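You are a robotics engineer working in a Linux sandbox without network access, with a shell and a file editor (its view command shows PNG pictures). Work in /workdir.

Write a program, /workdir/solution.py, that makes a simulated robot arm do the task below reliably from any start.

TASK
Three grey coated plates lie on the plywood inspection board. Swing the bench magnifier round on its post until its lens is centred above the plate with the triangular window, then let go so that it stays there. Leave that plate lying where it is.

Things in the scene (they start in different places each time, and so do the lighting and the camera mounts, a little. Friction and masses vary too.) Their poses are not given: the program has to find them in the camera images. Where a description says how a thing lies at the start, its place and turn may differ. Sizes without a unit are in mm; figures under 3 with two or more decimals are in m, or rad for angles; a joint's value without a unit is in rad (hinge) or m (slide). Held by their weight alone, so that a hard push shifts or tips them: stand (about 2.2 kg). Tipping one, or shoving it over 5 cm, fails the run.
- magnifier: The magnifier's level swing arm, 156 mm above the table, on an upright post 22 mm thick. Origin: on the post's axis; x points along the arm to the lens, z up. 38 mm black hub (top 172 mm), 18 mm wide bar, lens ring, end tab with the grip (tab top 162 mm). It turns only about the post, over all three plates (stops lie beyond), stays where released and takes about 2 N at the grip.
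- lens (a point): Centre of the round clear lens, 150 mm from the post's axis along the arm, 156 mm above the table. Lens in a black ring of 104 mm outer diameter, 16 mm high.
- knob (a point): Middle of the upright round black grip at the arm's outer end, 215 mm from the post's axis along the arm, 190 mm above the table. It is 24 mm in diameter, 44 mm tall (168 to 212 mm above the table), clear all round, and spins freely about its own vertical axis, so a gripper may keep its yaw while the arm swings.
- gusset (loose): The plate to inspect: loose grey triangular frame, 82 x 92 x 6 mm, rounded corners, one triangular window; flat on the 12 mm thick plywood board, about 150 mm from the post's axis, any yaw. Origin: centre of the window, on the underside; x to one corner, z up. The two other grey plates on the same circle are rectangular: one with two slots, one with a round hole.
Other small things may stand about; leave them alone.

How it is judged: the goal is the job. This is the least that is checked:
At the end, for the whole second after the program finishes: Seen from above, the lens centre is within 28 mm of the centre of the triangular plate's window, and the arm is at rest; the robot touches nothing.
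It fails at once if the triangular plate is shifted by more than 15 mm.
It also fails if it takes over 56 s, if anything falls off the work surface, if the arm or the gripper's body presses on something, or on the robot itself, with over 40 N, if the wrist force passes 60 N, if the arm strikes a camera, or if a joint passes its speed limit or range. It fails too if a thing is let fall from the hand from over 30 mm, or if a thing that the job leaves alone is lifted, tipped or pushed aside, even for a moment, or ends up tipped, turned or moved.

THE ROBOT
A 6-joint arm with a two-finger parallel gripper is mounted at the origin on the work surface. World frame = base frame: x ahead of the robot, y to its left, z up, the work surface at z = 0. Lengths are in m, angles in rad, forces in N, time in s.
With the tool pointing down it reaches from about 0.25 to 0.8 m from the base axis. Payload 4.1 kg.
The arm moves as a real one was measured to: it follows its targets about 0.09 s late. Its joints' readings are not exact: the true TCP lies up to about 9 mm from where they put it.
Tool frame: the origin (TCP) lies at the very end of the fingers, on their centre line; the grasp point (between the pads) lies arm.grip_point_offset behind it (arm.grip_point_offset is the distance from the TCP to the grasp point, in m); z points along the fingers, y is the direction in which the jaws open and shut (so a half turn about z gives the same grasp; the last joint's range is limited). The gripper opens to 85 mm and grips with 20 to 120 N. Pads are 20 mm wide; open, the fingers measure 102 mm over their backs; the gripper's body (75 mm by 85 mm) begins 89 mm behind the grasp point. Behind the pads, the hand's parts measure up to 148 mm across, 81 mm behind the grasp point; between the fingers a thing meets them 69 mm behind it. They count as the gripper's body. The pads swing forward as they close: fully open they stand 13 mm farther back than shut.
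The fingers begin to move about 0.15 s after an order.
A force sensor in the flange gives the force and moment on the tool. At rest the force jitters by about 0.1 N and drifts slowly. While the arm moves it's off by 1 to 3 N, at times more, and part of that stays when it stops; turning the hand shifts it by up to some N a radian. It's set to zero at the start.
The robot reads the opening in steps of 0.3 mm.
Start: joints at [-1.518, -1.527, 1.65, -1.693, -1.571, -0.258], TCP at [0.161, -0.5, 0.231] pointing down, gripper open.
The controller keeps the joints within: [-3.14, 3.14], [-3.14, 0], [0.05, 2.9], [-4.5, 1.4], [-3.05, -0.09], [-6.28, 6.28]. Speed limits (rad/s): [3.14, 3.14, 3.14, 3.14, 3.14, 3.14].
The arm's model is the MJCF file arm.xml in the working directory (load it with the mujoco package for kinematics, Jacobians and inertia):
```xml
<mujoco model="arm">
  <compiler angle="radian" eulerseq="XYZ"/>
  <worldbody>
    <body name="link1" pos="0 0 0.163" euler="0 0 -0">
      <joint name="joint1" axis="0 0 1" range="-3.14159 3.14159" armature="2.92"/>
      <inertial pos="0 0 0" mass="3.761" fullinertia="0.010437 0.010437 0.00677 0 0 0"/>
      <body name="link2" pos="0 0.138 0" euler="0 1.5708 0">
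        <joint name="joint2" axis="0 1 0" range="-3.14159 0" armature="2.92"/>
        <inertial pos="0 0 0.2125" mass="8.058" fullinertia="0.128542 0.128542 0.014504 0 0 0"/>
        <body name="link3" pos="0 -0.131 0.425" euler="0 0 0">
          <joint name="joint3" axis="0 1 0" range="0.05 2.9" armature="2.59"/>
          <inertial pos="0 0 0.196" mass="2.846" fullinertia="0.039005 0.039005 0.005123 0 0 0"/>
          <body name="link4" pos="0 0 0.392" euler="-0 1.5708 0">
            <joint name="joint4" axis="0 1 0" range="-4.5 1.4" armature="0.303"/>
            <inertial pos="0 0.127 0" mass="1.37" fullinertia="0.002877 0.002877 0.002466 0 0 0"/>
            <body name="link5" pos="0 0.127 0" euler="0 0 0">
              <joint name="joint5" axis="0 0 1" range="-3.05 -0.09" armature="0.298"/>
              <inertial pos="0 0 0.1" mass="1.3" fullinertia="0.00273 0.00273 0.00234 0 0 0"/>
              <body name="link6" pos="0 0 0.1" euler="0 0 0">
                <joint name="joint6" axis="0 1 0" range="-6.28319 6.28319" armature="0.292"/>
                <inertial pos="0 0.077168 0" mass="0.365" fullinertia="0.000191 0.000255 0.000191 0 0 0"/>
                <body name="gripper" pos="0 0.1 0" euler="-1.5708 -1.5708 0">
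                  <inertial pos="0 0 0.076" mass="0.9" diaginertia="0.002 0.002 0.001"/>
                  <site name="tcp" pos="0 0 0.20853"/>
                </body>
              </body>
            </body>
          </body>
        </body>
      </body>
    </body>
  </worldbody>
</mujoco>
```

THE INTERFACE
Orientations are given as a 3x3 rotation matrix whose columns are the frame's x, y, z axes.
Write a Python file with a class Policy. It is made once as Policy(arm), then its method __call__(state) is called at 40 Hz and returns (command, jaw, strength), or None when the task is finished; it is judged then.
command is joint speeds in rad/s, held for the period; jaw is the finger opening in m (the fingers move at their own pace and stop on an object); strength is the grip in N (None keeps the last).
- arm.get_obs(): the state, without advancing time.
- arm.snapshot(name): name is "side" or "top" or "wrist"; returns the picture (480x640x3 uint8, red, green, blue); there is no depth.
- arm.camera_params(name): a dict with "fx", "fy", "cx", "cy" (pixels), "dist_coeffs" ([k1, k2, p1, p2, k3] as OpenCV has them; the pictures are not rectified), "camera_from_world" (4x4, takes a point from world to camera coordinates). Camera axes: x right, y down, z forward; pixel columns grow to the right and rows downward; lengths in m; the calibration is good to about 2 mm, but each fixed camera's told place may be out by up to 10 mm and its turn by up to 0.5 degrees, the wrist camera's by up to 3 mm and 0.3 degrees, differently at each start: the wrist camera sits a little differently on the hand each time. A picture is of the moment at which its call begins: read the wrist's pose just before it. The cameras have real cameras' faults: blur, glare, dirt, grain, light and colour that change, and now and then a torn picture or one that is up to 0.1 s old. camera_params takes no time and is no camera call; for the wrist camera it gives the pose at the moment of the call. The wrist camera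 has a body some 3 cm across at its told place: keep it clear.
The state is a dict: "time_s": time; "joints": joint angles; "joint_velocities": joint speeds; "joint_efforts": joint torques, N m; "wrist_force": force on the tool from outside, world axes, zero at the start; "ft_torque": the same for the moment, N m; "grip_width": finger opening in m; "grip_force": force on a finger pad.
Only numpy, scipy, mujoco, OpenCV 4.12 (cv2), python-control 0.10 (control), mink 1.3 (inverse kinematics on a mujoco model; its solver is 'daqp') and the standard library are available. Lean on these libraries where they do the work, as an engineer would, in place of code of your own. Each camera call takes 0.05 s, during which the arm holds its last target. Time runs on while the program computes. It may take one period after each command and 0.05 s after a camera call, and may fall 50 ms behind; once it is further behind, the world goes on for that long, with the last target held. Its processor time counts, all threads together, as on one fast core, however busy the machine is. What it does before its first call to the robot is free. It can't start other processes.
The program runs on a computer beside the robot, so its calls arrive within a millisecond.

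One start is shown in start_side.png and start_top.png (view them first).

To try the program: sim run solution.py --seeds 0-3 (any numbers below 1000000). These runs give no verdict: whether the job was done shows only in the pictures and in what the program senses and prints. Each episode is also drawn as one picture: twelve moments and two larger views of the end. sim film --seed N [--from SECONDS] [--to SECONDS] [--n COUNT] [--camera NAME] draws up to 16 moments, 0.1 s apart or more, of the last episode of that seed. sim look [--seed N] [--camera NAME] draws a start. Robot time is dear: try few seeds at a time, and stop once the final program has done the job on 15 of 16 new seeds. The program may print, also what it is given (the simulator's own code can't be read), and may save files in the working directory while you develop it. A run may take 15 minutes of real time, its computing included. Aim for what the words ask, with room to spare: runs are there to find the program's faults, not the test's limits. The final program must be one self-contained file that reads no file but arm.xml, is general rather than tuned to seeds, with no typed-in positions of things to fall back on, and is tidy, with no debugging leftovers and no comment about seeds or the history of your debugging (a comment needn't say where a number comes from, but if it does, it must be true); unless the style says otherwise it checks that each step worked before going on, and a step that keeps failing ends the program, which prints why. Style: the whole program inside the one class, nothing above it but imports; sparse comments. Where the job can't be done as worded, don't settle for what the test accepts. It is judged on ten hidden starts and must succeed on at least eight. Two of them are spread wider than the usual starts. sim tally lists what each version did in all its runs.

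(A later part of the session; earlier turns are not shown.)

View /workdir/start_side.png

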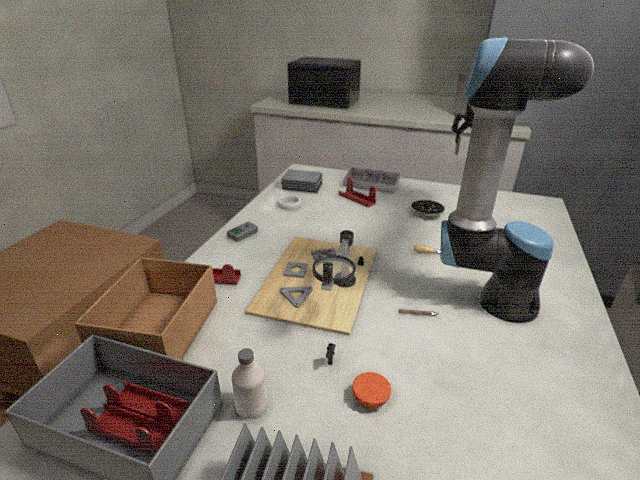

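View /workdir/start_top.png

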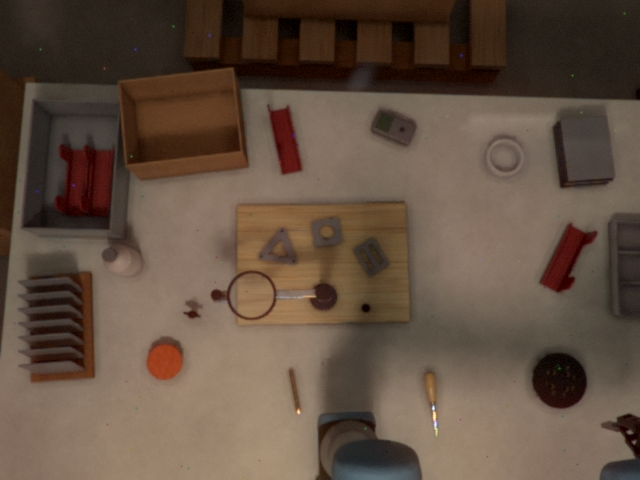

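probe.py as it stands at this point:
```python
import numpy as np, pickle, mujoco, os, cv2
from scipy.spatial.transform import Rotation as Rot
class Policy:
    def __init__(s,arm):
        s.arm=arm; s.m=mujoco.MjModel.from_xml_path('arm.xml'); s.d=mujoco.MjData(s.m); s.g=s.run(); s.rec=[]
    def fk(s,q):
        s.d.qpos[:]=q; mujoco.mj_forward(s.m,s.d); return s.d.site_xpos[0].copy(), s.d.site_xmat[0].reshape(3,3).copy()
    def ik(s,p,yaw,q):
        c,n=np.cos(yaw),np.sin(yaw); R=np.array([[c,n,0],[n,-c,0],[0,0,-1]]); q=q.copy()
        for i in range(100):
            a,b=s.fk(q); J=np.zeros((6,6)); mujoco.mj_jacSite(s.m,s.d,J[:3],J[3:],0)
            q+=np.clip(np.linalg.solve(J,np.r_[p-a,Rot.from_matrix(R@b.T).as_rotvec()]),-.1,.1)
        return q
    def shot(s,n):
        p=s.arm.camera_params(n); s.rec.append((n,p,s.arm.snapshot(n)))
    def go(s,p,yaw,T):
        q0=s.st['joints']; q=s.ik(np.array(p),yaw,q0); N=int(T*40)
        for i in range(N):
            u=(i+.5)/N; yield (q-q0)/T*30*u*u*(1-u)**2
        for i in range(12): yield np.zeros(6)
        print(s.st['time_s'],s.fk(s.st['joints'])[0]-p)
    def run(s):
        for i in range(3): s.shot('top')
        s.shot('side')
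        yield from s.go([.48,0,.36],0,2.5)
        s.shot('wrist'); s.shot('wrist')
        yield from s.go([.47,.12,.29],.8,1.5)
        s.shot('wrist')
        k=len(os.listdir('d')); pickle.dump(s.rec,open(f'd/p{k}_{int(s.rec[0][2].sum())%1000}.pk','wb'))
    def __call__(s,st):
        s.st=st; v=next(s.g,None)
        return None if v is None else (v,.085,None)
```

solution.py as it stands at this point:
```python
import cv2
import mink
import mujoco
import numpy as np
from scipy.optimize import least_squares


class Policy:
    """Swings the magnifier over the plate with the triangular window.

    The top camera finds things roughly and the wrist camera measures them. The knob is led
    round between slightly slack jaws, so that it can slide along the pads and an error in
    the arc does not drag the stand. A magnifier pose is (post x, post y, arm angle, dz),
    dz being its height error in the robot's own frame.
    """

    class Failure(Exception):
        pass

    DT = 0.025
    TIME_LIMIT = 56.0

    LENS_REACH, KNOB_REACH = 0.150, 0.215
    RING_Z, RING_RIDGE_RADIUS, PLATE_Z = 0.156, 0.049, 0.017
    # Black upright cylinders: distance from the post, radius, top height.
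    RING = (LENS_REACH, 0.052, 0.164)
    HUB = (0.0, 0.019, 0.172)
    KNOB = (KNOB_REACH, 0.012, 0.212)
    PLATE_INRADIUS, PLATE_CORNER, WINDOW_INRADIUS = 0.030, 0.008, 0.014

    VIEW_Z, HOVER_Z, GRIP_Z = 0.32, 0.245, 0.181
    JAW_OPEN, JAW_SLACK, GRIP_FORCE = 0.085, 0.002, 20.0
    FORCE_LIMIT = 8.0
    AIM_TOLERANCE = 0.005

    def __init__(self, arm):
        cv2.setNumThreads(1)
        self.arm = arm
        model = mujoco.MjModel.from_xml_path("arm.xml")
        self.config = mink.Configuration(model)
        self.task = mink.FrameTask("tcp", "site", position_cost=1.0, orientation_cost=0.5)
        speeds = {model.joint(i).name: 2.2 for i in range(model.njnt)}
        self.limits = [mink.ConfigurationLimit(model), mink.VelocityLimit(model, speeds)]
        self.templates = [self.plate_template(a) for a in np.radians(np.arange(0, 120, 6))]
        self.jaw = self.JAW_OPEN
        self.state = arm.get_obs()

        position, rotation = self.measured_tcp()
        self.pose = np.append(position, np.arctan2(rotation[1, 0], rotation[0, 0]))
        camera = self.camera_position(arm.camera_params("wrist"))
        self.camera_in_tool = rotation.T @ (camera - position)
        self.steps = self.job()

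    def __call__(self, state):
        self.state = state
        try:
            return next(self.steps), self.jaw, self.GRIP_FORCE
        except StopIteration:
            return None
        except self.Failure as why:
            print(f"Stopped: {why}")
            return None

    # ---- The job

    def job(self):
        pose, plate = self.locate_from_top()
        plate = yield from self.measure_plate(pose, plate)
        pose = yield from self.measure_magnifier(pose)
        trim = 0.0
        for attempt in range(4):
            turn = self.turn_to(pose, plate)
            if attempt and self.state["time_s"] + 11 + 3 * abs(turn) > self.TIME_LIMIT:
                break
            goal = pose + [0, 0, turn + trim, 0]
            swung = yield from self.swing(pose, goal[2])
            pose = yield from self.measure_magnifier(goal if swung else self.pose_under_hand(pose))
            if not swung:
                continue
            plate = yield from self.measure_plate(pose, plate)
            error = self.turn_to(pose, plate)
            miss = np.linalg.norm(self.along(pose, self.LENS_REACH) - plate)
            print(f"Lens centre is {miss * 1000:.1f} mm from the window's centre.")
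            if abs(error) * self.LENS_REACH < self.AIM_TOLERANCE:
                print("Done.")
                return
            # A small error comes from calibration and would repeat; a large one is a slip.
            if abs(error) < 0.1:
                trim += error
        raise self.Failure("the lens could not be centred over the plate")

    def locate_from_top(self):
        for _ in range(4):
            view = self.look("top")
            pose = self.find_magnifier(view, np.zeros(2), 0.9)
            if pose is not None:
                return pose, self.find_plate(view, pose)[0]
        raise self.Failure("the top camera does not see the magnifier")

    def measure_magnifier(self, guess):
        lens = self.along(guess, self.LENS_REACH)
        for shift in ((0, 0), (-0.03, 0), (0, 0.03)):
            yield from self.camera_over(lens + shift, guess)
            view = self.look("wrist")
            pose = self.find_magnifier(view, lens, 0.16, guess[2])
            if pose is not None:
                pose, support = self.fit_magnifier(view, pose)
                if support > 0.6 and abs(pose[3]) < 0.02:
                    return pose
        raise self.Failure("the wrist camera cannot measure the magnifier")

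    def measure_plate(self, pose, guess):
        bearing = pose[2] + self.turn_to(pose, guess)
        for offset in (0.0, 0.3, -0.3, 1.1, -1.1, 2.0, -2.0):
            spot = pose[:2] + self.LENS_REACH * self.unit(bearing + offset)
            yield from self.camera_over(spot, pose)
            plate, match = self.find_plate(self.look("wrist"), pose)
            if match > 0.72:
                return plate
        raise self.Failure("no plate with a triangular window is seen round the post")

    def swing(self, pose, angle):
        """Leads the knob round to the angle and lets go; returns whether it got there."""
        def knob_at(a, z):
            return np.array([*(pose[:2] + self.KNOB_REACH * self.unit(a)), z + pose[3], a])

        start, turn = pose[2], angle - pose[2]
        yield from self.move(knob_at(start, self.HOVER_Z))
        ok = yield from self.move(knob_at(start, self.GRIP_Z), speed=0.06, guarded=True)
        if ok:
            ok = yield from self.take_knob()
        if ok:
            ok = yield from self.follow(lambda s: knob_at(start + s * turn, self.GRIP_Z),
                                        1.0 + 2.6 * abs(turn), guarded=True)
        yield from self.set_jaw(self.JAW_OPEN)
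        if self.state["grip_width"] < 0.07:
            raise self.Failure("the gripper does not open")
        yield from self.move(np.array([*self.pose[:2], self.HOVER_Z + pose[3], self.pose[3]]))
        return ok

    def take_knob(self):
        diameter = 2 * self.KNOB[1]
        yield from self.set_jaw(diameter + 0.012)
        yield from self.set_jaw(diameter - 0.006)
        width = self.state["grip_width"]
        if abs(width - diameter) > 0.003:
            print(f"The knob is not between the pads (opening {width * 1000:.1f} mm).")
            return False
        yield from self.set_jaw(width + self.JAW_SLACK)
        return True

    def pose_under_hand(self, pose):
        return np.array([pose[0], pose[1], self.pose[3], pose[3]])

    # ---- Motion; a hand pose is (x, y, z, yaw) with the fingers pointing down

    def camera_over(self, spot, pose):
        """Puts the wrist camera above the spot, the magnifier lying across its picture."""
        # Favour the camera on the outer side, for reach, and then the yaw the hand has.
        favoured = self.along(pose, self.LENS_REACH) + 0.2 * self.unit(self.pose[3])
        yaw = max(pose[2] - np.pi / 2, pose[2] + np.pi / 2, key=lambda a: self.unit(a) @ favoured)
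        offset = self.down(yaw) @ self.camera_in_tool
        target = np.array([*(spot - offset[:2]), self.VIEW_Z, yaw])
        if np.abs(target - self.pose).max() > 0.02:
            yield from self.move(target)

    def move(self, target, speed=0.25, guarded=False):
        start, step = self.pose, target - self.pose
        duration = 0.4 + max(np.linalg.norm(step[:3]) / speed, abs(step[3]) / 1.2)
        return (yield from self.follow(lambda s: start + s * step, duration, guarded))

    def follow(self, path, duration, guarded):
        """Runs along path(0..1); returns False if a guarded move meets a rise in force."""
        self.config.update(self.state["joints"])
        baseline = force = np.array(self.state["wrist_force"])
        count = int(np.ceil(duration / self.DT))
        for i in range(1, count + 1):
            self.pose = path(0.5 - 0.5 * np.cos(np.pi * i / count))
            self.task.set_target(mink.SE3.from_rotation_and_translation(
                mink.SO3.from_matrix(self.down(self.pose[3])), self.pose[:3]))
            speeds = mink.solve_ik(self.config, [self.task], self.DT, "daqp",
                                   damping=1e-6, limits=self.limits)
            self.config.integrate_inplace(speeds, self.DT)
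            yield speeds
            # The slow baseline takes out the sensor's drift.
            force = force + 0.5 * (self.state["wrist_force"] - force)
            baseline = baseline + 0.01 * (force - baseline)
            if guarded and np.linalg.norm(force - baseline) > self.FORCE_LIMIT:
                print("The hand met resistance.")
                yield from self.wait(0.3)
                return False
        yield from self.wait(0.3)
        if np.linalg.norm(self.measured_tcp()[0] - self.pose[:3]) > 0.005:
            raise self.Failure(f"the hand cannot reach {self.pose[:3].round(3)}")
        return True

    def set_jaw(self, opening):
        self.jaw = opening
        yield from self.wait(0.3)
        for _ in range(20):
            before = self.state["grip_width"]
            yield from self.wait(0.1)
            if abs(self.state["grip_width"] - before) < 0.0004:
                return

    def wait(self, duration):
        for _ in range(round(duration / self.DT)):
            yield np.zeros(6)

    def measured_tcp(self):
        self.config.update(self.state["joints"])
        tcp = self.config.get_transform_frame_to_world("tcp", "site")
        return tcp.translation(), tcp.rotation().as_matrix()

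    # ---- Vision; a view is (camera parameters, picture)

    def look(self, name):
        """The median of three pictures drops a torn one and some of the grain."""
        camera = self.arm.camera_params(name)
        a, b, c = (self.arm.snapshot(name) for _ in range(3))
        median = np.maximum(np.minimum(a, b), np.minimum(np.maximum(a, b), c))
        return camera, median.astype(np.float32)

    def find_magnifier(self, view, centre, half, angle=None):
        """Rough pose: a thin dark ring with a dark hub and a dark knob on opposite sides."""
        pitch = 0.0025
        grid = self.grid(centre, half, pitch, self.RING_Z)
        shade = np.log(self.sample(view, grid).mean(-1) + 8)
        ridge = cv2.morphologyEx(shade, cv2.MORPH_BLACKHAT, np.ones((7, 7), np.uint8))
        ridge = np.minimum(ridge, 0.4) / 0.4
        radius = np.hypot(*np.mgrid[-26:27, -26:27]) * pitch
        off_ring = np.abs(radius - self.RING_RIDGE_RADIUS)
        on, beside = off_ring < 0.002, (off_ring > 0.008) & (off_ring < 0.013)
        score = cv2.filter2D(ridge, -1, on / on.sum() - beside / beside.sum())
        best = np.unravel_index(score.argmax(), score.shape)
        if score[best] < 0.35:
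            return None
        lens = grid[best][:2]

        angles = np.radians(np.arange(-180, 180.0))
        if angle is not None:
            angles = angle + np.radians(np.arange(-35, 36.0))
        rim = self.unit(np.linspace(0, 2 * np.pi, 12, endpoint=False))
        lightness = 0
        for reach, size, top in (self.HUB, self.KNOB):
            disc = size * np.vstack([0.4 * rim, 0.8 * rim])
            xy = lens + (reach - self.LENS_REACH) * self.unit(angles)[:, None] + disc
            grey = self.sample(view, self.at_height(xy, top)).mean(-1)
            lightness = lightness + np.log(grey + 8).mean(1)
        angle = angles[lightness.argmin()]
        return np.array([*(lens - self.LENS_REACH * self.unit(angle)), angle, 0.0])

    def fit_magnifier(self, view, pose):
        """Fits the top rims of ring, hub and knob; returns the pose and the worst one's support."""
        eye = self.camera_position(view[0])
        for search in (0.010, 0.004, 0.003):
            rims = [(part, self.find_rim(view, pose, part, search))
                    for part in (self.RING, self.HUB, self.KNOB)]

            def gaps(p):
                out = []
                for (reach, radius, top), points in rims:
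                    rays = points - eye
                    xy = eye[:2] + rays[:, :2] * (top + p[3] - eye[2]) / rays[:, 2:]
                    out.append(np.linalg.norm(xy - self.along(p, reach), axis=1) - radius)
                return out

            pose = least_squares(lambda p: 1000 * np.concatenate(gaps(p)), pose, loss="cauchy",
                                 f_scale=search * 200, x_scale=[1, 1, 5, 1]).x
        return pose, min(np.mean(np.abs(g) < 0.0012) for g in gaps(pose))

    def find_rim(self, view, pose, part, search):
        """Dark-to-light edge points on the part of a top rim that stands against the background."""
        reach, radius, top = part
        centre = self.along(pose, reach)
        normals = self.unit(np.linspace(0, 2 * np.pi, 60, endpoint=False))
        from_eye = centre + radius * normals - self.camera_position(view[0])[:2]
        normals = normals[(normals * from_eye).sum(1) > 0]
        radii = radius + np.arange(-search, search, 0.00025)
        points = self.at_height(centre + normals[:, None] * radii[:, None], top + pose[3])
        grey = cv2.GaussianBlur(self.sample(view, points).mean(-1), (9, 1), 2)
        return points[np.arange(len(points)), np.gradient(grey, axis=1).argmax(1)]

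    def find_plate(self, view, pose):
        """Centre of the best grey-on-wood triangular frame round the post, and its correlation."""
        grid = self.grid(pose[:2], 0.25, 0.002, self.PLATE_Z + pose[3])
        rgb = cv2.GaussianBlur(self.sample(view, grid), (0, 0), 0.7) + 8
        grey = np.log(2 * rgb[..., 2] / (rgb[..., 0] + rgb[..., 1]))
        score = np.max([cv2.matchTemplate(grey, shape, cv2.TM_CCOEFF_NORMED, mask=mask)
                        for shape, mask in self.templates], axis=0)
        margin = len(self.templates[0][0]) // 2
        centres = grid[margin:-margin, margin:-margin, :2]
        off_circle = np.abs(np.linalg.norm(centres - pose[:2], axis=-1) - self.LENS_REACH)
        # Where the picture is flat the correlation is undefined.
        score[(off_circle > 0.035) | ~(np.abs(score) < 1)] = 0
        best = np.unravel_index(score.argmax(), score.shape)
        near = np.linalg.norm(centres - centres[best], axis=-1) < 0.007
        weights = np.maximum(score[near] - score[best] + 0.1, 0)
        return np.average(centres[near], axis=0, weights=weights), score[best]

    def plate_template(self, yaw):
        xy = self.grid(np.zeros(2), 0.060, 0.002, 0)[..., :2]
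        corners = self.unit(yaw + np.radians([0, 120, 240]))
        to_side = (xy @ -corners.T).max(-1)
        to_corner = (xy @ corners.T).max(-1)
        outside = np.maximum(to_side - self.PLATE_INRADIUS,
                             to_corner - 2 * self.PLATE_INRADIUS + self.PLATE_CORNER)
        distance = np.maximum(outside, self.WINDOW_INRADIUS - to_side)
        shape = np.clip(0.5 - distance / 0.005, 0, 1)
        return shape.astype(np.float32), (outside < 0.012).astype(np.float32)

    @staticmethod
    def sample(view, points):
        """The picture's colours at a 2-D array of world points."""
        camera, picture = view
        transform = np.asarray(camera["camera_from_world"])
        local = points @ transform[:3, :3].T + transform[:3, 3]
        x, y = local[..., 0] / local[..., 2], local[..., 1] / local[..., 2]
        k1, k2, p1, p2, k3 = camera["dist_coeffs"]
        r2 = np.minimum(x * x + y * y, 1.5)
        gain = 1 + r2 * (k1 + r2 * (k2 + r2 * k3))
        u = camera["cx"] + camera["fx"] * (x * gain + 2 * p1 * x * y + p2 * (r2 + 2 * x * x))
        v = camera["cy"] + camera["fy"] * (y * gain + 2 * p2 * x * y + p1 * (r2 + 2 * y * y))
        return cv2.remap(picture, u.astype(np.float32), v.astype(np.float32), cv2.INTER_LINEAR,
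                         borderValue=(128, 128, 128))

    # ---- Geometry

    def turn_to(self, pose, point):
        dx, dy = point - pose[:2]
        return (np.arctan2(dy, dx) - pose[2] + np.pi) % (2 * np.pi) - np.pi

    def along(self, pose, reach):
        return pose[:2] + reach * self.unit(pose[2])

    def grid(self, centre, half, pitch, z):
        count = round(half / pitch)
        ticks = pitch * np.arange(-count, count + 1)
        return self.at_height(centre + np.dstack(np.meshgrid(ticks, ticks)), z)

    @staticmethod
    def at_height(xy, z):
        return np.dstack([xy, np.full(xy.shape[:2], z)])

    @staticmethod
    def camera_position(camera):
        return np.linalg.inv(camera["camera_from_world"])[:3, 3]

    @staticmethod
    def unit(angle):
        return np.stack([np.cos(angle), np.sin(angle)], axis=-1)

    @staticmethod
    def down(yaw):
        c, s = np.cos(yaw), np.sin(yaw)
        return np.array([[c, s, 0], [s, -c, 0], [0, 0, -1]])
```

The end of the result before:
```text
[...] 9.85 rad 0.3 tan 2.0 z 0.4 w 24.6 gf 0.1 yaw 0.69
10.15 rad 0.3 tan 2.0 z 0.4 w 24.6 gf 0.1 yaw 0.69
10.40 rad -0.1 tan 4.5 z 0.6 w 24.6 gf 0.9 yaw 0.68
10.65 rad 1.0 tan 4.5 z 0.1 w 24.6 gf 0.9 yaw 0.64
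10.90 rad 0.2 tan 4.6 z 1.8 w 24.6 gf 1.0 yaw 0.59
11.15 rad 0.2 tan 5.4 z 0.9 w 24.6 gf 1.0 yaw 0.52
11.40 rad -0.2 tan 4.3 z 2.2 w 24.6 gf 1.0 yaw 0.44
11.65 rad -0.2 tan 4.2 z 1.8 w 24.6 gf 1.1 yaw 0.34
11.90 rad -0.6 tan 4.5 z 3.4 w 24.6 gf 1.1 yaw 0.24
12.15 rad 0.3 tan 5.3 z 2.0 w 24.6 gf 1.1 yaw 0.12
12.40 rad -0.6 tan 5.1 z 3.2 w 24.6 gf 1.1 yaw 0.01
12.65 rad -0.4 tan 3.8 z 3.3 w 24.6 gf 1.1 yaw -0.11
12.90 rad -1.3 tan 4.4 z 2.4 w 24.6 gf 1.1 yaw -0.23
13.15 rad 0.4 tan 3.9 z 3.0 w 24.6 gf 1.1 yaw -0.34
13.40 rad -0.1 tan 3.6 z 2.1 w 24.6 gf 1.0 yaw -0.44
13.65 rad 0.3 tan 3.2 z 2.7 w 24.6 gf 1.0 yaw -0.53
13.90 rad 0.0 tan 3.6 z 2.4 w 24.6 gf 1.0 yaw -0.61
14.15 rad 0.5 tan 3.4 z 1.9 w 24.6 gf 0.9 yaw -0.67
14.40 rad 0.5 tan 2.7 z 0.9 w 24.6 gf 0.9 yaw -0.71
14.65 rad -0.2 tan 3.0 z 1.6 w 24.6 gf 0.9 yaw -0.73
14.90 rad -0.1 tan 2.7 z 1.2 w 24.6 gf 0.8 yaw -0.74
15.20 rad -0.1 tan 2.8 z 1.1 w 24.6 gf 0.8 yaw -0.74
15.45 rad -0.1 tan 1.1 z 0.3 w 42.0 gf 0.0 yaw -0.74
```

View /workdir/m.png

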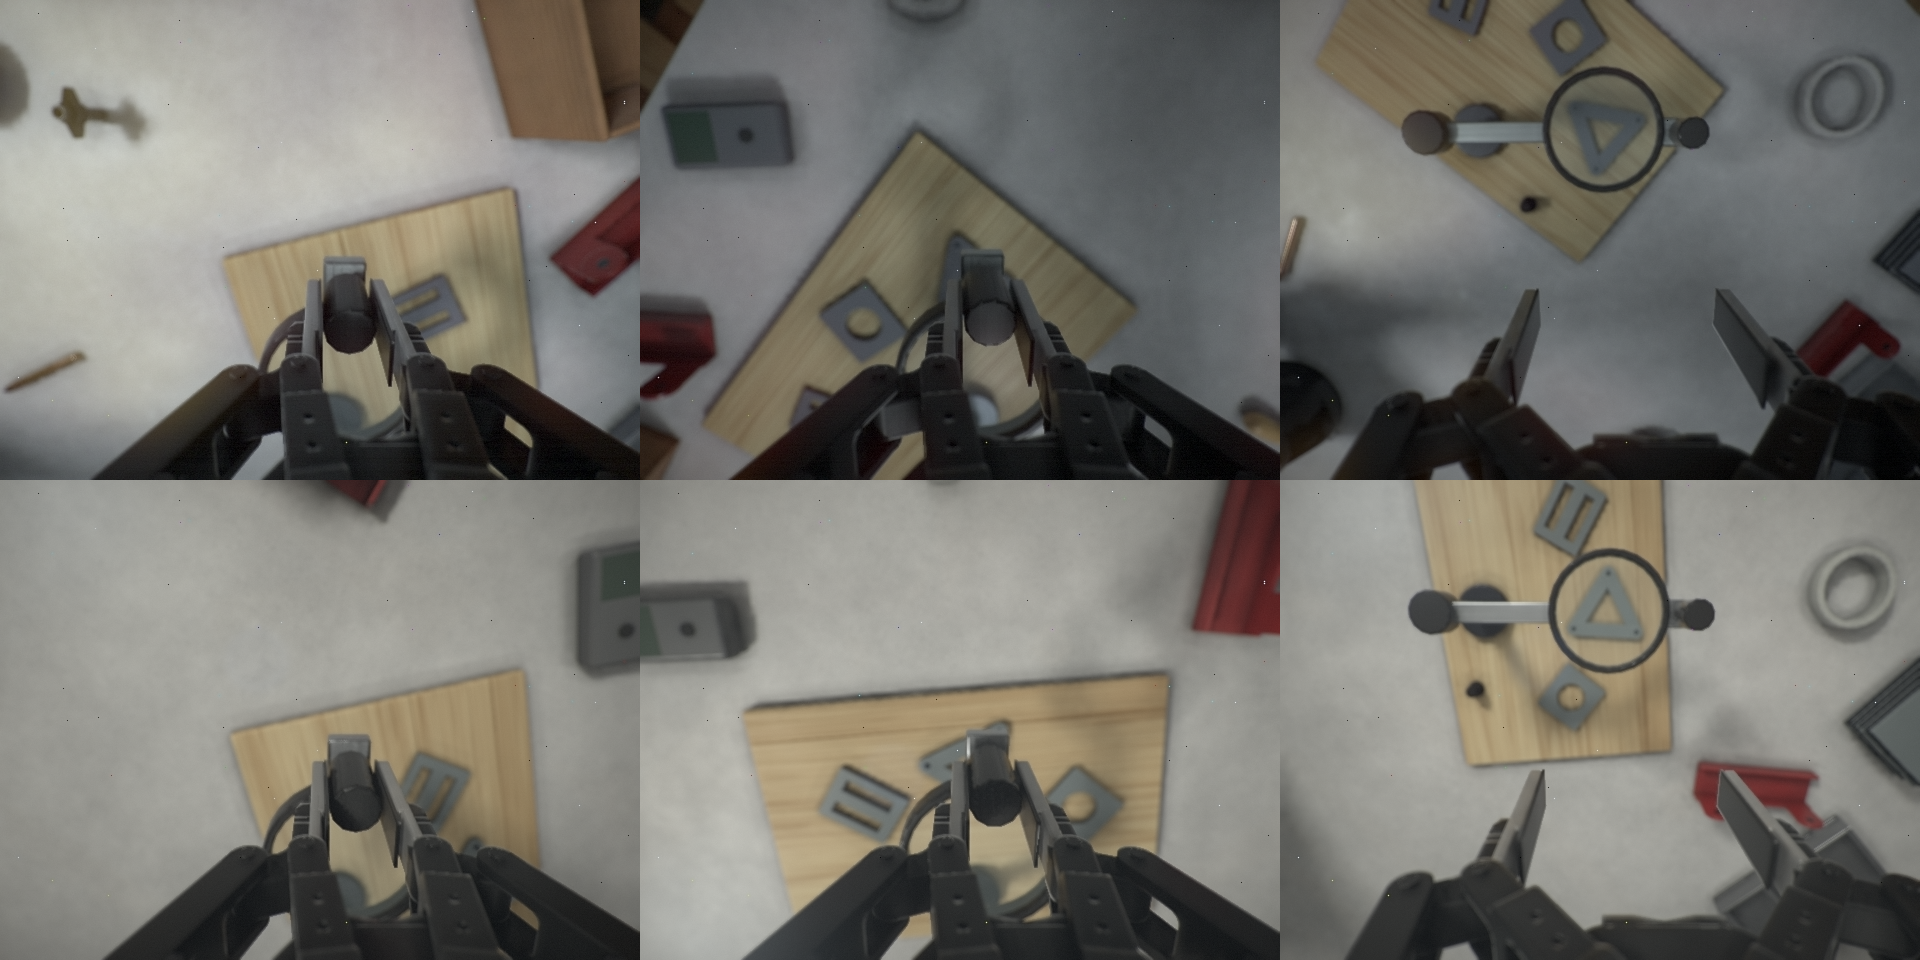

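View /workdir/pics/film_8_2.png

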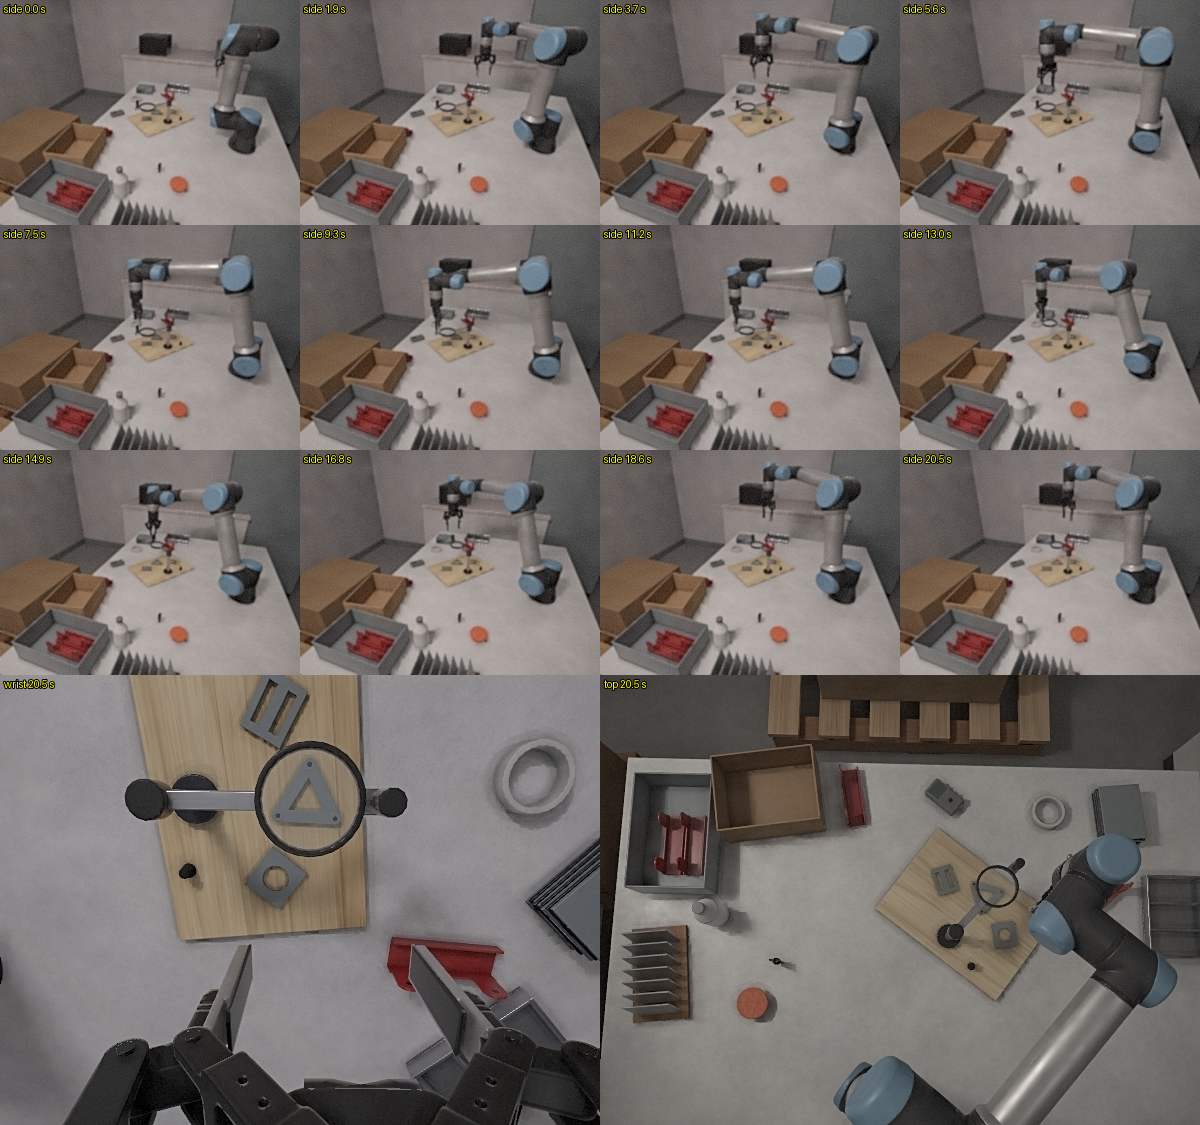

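```bash
cd /workdir; python - <<'E'
import pickle,glob,numpy as np
for f in glob.glob('d/r*.pk'):
    L=np.array(pickle.load(open(f,'rb'))[0]);L=L[L[:,4]<.026]
    for a in (.01,.03):
        b=F=L[0,1:4];m=0
        for r in L:
            F=F+.5*(r[1:4]-F);b=b+a*(F-b);m=max(m,np.linalg.norm(F-b))
        print(f,a,round(m,1))
s=open('solution.py').read()
def rep(a,b):
    global s
    assert s.count(a)==1,a
    s=s.replace(a,b)
rep("0.01 * (force - baseline)","0.03 * (force - baseline)")
rep("FORCE_LIMIT = 8.0","FORCE_LIMIT = 7.0")
rep("0.085, 0.002, 20.0","0.085, 0.003, 20.0")
rep("AIM_TOLERANCE = 0.005","AIM_TOLERANCE, MISS_LIMIT = 0.005, 0.020")
rep("""        for shift in ((0, 0), (-0.03, 0), (0, 0.03)):
            yield from self.camera_over(lens + shift, guess)
""","""        for reach in (0.11, 0.15, 0.08):
            yield from self.camera_over(self.along(guess, reach), guess)
""")
rep("""                print("Done.")
""","""                if miss > self.MISS_LIMIT:
                    raise self.Failure("the plate lies off the circle that the lens sweeps")
                print("Done.")
""")
rep("""        if np.linalg.norm(self.measured_tcp()[0] - self.pose[:3]) > 0.005:
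            raise self.Failure(f"the hand cannot reach {self.pose[:3].round(3)}")
        return True
""","""        arrived = np.linalg.norm(self.measured_tcp()[0] - self.pose[:3]) < 0.005
        if not arrived and not guarded:
            raise self.Failure(f"the hand cannot reach {self.pose[:3].round(3)}")
        return arrived
""")
rep("returns False if a guarded move meets a rise in force.","a guarded move returns False if it is held up or falls short.")
open('solution.py','w').write(s)
t=open('tail.txt').read()
t=t.replace("""    def __call__(s,st):""","""    def job(s):
        yield from super().job()
        t=s.state['time_s']
        yield from s.move(np.array([.3,-.5,.32,-1.0]))
        v0=(s.views[0][1],s.views[0][2].astype('f4')); v1=s.look('top'); o=[]
        for v in (v0,v1):
            p=s.find_magnifier(v,np.zeros(2),.9); p=Base.fit_magnifier(s,v,p)[0]; o.append((p,Base.find_plate(s,v,p*[1,1,1,0])[0]))
        l=s.along(s.find_magnifier(v1,np.zeros(2),.9),.15)
        print('CHECK t %.1f top: plate moved %.1f mm, miss %.1f mm'%(t,1e3*np.linalg.norm(o[0][1]-o[1][1]),1e3*np.linalg.norm(l-o[1][1])))
    def __call__(s,st):""")
open('tail.txt','w').write(t)
E
cat solution.py tail.txt > dbg.py; sim run dbg.py --seeds 10-15 | grep -v drawn
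```

```text
d/r64200.pk 0.01 8.5
d/r64200.pk 0.03 7.0
d/r75397.pk 0.01 7.8
d/r75397.pk 0.03 6.3
d/r61755.pk 0.01 6.4
d/r61755.pk 0.03 5.4
seed 10: ran (24.94 s, 0.44 s of it while the program computed)
  peaks (forces smoothed over 0.04 s; joint_speed as a share of its limit): {'wrist_N': 3.15, 'joint_speed': 0.49}
  printed:
    plate [ 0.5879 -0.085 ] 0.95 r 0.147
    plate [ 0.5973 -0.0844] 0.98 r 0.1549
    4.8 fit [ 0.4632 -0.0105  1.1072 -0.0003] 0.91
    guarded dF 1.5 w 0.084915 0.084915
    guarded dF 4.8 w 0.025641 0.025641
    19.4 fit [ 0.4645 -0.0158 -0.4931 -0.0013] 0.98
    plate [ 0.5964 -0.089 ] 0.96 r 0.1509
    Lens centre is 2.1 mm from the window's centre.
    Done.
    CHECK t 20.5 top: plate moved 1.6 mm, miss 1.2 mm
    id 8618
seed 11: ran (22.75 s, 0.35 s of it while the program computed)
  peaks (forces smoothed over 0.04 s; joint_speed as a share of its limit): {'wrist_N': 2.81, 'joint_speed': 0.47}
  printed:
    plate [ 0.6441 -0.0958] 0.92 r 0.1494
    plate [ 0.6601 -0.0937] 0.97 r 0.1653
    4.6 fit [ 0.5081 -0.0817  0.5217  0.0009] 0.85
    guarded dF 1.3 w 0.084915 0.084915
    guarded dF 3.7 w 0.025641 0.025641
    16.6 fit [ 0.5097 -0.0796 -0.0738  0.0005] 0.97
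    plate [ 0.6614 -0.09  ] 0.96 r 0.152
    Lens centre is 2.2 mm from the window's centre.
    Done.
    CHECK t 17.7 top: plate moved 2.0 mm, miss 2.7 mm
    id 43755
seed 12: ran (27.56 s, 0.61 s of it while the program computed)
  peaks (forces smoothed over 0.04 s; joint_speed as a share of its limit): {'wrist_N': 4.02, 'joint_speed': 0.45}
  printed:
    plate [0.5179 0.0116] 0.96 r 0.1527
    plate [0.5254 0.0055] 0.97 r 0.1618
    5.2 fit [0.4466 0.1408 1.318  0.0028] 0.91
    guarded dF 1.7 w 0.084915 0.084915
    guarded dF 4.5 w 0.025641 0.025641
    21.8 fit [ 0.4513  0.1376 -1.0466  0.0022] 0.92
    plate [0.5258 0.0055] 0.96 r 0.1516
    Lens centre is 2.3 mm from the window's centre.
    Done.
    CHECK t 22.8 top: plate moved 0.6 mm, miss 3.5 mm
    id 38452
seed 13: ran (26.88 s, 0.48 s of it while the program computed)
  peaks (forces smoothed over 0.04 s; joint_speed as a share of its limit): {'wrist_N': 4.16, 'joint_speed': 0.46}
  printed:
    plate [ 0.4962 -0.0593] 0.94 r 0.1406
    plate [ 0.4943 -0.0692] 0.97 r 0.149
    4.9 fit [0.43   0.0667 1.2695 0.0027] 0.88
    guarded dF 1.7 w 0.084915 0.084915
    guarded dF 5.8 w 0.025641 0.025641
    21.6 fit [ 0.4355  0.0628 -1.1387  0.0019] 0.94
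    plate [ 0.4968 -0.07  ] 0.96 r 0.1463
    Lens centre is 3.8 mm from the window's centre.
    Done.
    CHECK t 22.6 top: plate moved 0.8 mm, miss 6.2 mm
    id 70916
seed 14: ran (26.37 s, 0.3 s of it while the program computed)
  peaks (forces smoothed over 0.04 s; joint_speed as a share of its limit): {'wrist_N': 3.62, 'joint_speed': 0.47}
  printed:
    plate [0.6767 0.0346] 0.95 r 0.1498
    plate [0.6866 0.0267] 0.98 r 0.1586
    5.2 fit [0.5354 0.0034 1.7995 0.0021] 0.91
    guarded dF 1.9 w 0.084915 0.084915
    guarded dF 4.5 w 0.025641 0.025641
    20.0 fit [0.5352 0.0084 0.1369 0.0012] 0.94
    plate [0.6848 0.0316] 0.96 r 0.1514
    Lens centre is 2.9 mm from the window's centre.
    Done.
    CHECK t 21.0 top: plate moved 1.4 mm, miss 1.1 mm
    id 7889
seed 15: ran (25.23 s, 0.36 s of it while the program computed)
  peaks (forces smoothed over 0.04 s; joint_speed as a share of its limit): {'wrist_N': 3.75, 'joint_speed': 0.48}
  printed:
    plate [ 0.6231 -0.0477] 0.96 r 0.1486
    plate [ 0.6315 -0.0491] 0.97 r 0.1568
    5.0 fit [0.4937 0.0171 1.1764 0.0028] 0.88
    guarded dF 1.7 w 0.084915 0.084915
    guarded dF 6.0 w 0.025641 0.025641
    19.7 fit [ 0.4948  0.0132 -0.4366  0.0022] 0.94
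    plate [ 0.6297 -0.0523] 0.96 r 0.15
    Lens centre is 2.3 mm from the window's centre.
    Done.
    CHECK t 20.7 top: plate moved 1.0 mm, miss 4.4 mm
    id 34426
6 run
```

```bash
cd /workdir; python - <<'E'
import pickle,glob,numpy as np,cv2
I=[]
for f in glob.glob('d/r*.pk'):
    L,V,H=pickle.load(open(f,'rb'));L=np.array(L);A=L[L[:,4]<.03];i=np.where(np.abs(np.diff(A[:,9]))>1e-7)[0][0]
    pre=np.linalg.norm(A[:i,1:4]-A[i,1:4],axis=1).max();A=A[i:]
    b=F=A[0,1:4];m=0
    for r in A:
        F=F+.5*(r[1:4]-F);b=b+.03*(F-b);m=max(m,np.linalg.norm(F-b))
    print(f,round(m,1),'closing',round(pre,1))
    I.append(np.hstack([H[0][200:400,220:480],H[1][200:400,220:480]]))
cv2.imwrite('m.png',np.vstack([np.hstack(I[k*3:k*3+3]) for k in range(3)])[...,::-1])
E
```

View /workdir/m.png

```text
d/r38452.pk 2.2 closing 8.3
d/r70916.pk 2.3 closing 9.2
d/r43755.pk 2.3 closing 6.8
d/r64200.pk 2.3 closing 9.2
d/r34426.pk 2.4 closing 8.4
d/r75397.pk 3.3 closing 8.8
d/r8618.pk 2.1 closing 8.1
d/r7889.pk 2.0 closing 8.6
d/r61755.pk 2.3 closing 6.9
```

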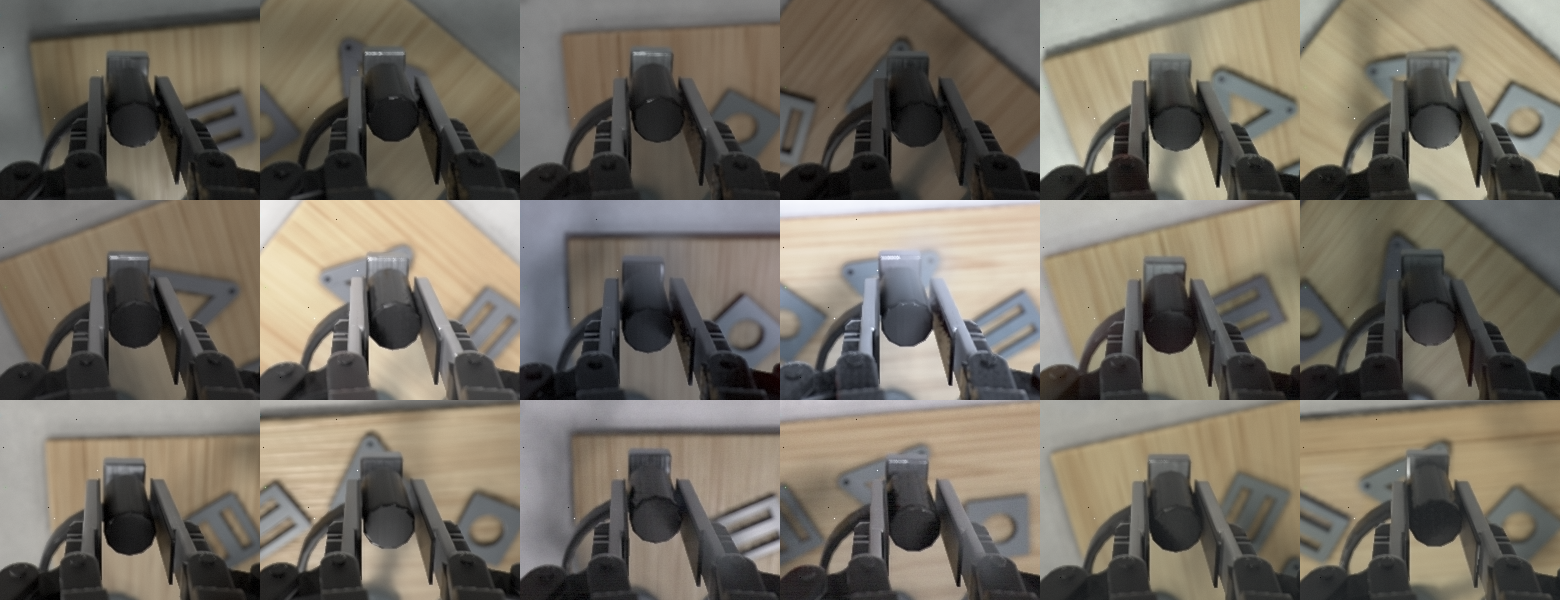

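```bash
cd /workdir; cat > tail2.txt <<'E'

Base=Policy
class Policy(Base):
    n=0
    def locate_from_top(s):
        p,pl=super().locate_from_top(); b=p[2]+s.turn_to(p,pl)
        return p,p[:2]+.15*s.unit(b-1.9)
    def find_plate(s,v,p):
        r=super().find_plate(v,p); print(round(s.state['time_s'],1),'plate',r); return r
    def swing(s,pose,a):
        s.n+=1
        if s.n==1: pose=pose+[*(.035*s.unit(pose[2])),0,0]
        if s.n==2: a+=.15
        return (yield from super().swing(pose,a))
E
cat solution.py tail2.txt > fault.py; sim run fault.py --seeds 3
```

```text
seed 3: ran (38.53 s, 0.1 s of it while the program computed)
  peaks (forces smoothed over 0.04 s; joint_speed as a share of its limit): {'wrist_N': 4.05, 'joint_speed': 0.44}
  printed:
    0.0 plate (array([ 0.57458258, -0.06311136]), np.float32(0.89418405))
    2.4 plate (array([ 0.58386072, -0.05673876]), np.float32(0.95732623))
    The knob is not between the pads (opening 18.0 mm).
    25.4 plate (array([ 0.5807377 , -0.05376075]), np.float32(0.86663175))
    Lens centre is 18.4 mm from the window's centre.
    37.1 plate (array([ 0.58106177, -0.05344301]), np.float32(0.9514198))
    Lens centre is 2.0 mm from the window's centre.
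    Done.
seed 3 drawn, picture: /workdir/pics/film_15_3.png
1 run
```

```bash
cd /workdir; sim run solution.py --seeds 1000-1007 | grep -v -e printed; sim run solution.py --seeds 52000-52007 | grep -v -e printed
```

```text
seed 1000: ran (19.51 s, 0.06 s of it while the program computed)
  peaks (forces smoothed over 0.04 s; joint_speed as a share of its limit): {'wrist_N': 3.82, 'joint_speed': 0.47}
    Lens centre is 3.0 mm from the window's centre.
    Done.
seed 1001: ran (19.34 s, 0.17 s of it while the program computed)
  peaks (forces smoothed over 0.04 s; joint_speed as a share of its limit): {'wrist_N': 3.35, 'joint_speed': 0.42}
    Lens centre is 3.8 mm from the window's centre.
    Done.
seed 1002: ran (21.31 s, 0.11 s of it while the program computed)
  peaks (forces smoothed over 0.04 s; joint_speed as a share of its limit): {'wrist_N': 3.82, 'joint_speed': 0.48}
    Lens centre is 5.2 mm from the window's centre.
    Done.
seed 1003: ran (22.2 s, 0.1 s of it while the program computed)
  peaks (forces smoothed over 0.04 s; joint_speed as a share of its limit): {'wrist_N': 3.2, 'joint_speed': 0.49}
    Lens centre is 6.1 mm from the window's centre.
    Done.
seed 1004: ran (23.77 s, 0.12 s of it while the program computed)
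  peaks (forces smoothed over 0.04 s; joint_speed as a share of its limit): {'wrist_N': 3.36, 'joint_speed': 0.47}
    Lens centre is 1.0 mm from the window's centre.
    Done.
seed 1005: ran (19.51 s, 0.08 s of it while the program computed)
  peaks (forces smoothed over 0.04 s; joint_speed as a share of its limit): {'wrist_N': 4.62, 'joint_speed': 0.46}
    Lens centre is 4.4 mm from the window's centre.
    Done.
seed 1006: ran (22.11 s, 0.08 s of it while the program computed)
  peaks (forces smoothed over 0.04 s; joint_speed as a share of its limit): {'wrist_N': 4.38, 'joint_speed': 0.49}
    Lens centre is 4.0 mm from the window's centre.
    Done.
seed 1007: ran (23.97 s, 0.19 s of it while the program computed)
  peaks (forces smoothed over 0.04 s; joint_speed as a share of its limit): {'wrist_N': 4.43, 'joint_speed': 0.46}
    Lens centre is 2.6 mm from the window's centre.
    Done.
seed 1000 drawn, picture: /workdir/pics/film_23_1000.png
seed 1001 drawn, picture: /workdir/pics/film_23_1001.png
seed 1002 drawn, picture: /workdir/pics/film_23_1002.png
seed 1003 drawn, picture: /workdir/pics/film_23_1003.png
seed 1004 drawn, picture: /workdir/pics/film_23_1004.png
seed 1005 drawn, picture: /workdir/pics/film_23_1005.png
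seed 1006 drawn, picture: /workdir/pics/film_23_1006.png
seed 1007 drawn, picture: /workdir/pics/film_23_1007.png
8 run
seed 52000: ran (21.49 s, 0.07 s of it while the program computed)
  peaks (forces smoothed over 0.04 s; joint_speed as a share of its limit): {'wrist_N': 4.38, 'joint_speed': 0.49}
    Lens centre is 0.9 mm from the window's centre.
    Done.
seed 52001: ran (22.56 s, 0.11 s of it while the program computed)
  peaks (forces smoothed over 0.04 s; joint_speed as a share of its limit): {'wrist_N': 3.52, 'joint_speed': 0.49}
    Lens centre is 3.8 mm from the window's centre.
    Done.
seed 52002: ran (23.67 s, 0.12 s of it while the program computed)
  peaks (forces smoothed over 0.04 s; joint_speed as a share of its limit): {'wrist_N': 4.0, 'joint_speed': 0.47}
    Lens centre is 5.5 mm from the window's centre.
    Done.
seed 52003: ran (22.6 s, 0.15 s of it while the program computed)
  peaks (forces smoothed over 0.04 s; joint_speed as a share of its limit): {'wrist_N': 4.32, 'joint_speed': 0.49}
    Lens centre is 0.4 mm from the window's centre.
    Done.
seed 52004: ran (21.2 s)
  peaks (forces smoothed over 0.04 s; joint_speed as a share of its limit): {'wrist_N': 4.24, 'joint_speed': 0.47}
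    Lens centre is 3.5 mm from the window's centre.
    Done.
seed 52005: ran (24.22 s, 0.14 s of it while the program computed)
  peaks (forces smoothed over 0.04 s; joint_speed as a share of its limit): {'wrist_N': 3.9, 'joint_speed': 0.44}
    Lens centre is 2.3 mm from the window's centre.
    Done.
seed 52006: ran (19.61 s, 0.11 s of it while the program computed)
  peaks (forces smoothed over 0.04 s; joint_speed as a share of its limit): {'wrist_N': 4.51, 'joint_speed': 0.46}
    Lens centre is 4.4 mm from the window's centre.
    Done.
seed 52007: ran (21.73 s, 0.08 s of it while the program computed)
  peaks (forces smoothed over 0.04 s; joint_speed as a share of its limit): {'wrist_N': 3.92, 'joint_speed': 0.49}
    Lens centre is 7.4 mm from the window's centre.
    Done.
seed 52000 drawn, picture: /workdir/pics/film_31_52000.png
seed 52001 drawn, picture: /workdir/pics/film_31_52001.png
seed 52002 drawn, picture: /workdir/pics/film_31_52002.png
seed 52003 drawn, picture: /workdir/pics/film_31_52003.png
seed 52004 drawn, picture: /workdir/pics/film_31_52004.png
seed 52005 drawn, picture: /workdir/pics/film_31_52005.png
seed 52006 drawn, picture: /workdir/pics/film_31_52006.png
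seed 52007 drawn, picture: /workdir/pics/film_31_52007.png
8 run
```

```bash
cd /workdir; python -c "
import cv2,numpy as np,glob
F=sorted(glob.glob('pics/film_23_*')+glob.glob('pics/film_31_*'))
I=[cv2.resize(cv2.imread(f)[675:],(660,248),interpolation=cv2.INTER_AREA) for f in F];I+=[I[0]*0]*2
cv2.imwrite('m.png',np.vstack([np.hstack(I[k*3:k*3+3]) for k in range(6)]))"; sim tally; rm -f probe.py dbg.py fault.py tail*.txt off.py pl.py u.py; rm -rf d __pycache__
```

View /workdir/m.png

```text
version 1, probe.py: 1 runs, on seeds 1; peak wrist force 0 N, highest fall 0 mm, largest shift of a thing to be left alone 0 mm
version 2, probe.py: 4 runs, on seeds 1-4; peak wrist force 1 N, highest fall 0 mm, largest shift of a thing to be left alone 0 mm
version 3, dbg.py: 3 runs, on seeds 1-3; peak wrist force 4 N, highest fall 0 mm, largest shift of a thing to be left alone 0 mm
version 4, dbg.py: 6 runs, on seeds 10-15; peak wrist force 4 N, highest fall 0 mm, largest shift of a thing to be left alone 0 mm
version 5, fault.py: 1 runs, on seeds 3; peak wrist force 4 N, highest fall 0 mm, largest shift of a thing to be left alone 0 mm
version 6, solution.py as it stands: 16 runs, on seeds 1000-1007,52000-52007; peak wrist force 5 N, highest fall 0 mm, largest shift of a thing to be left alone 0 mm
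```

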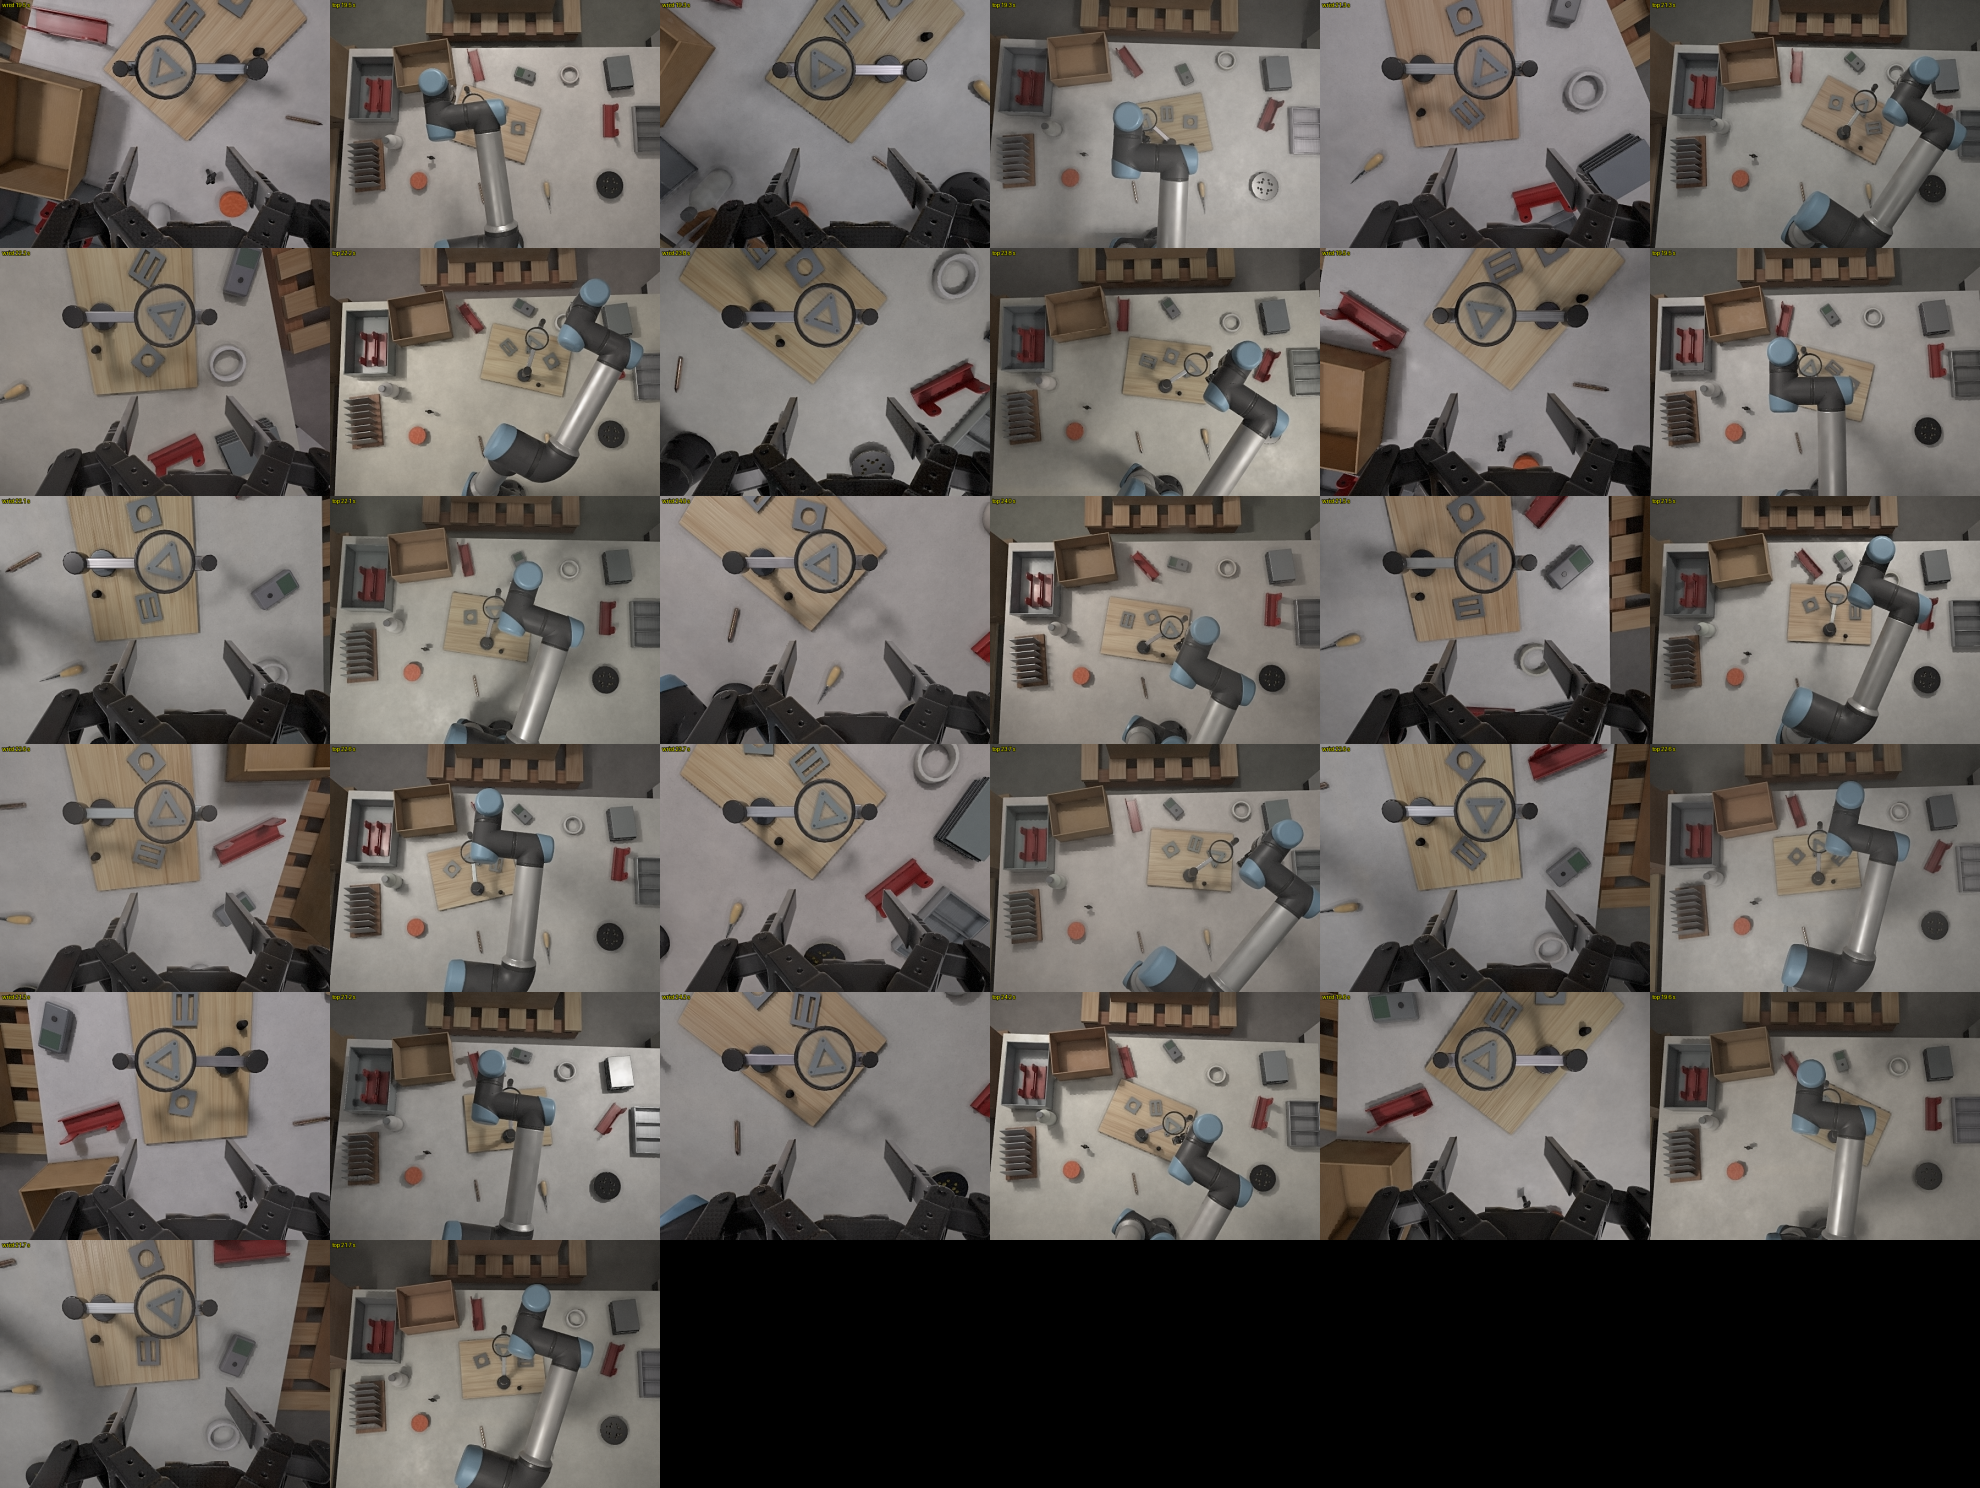

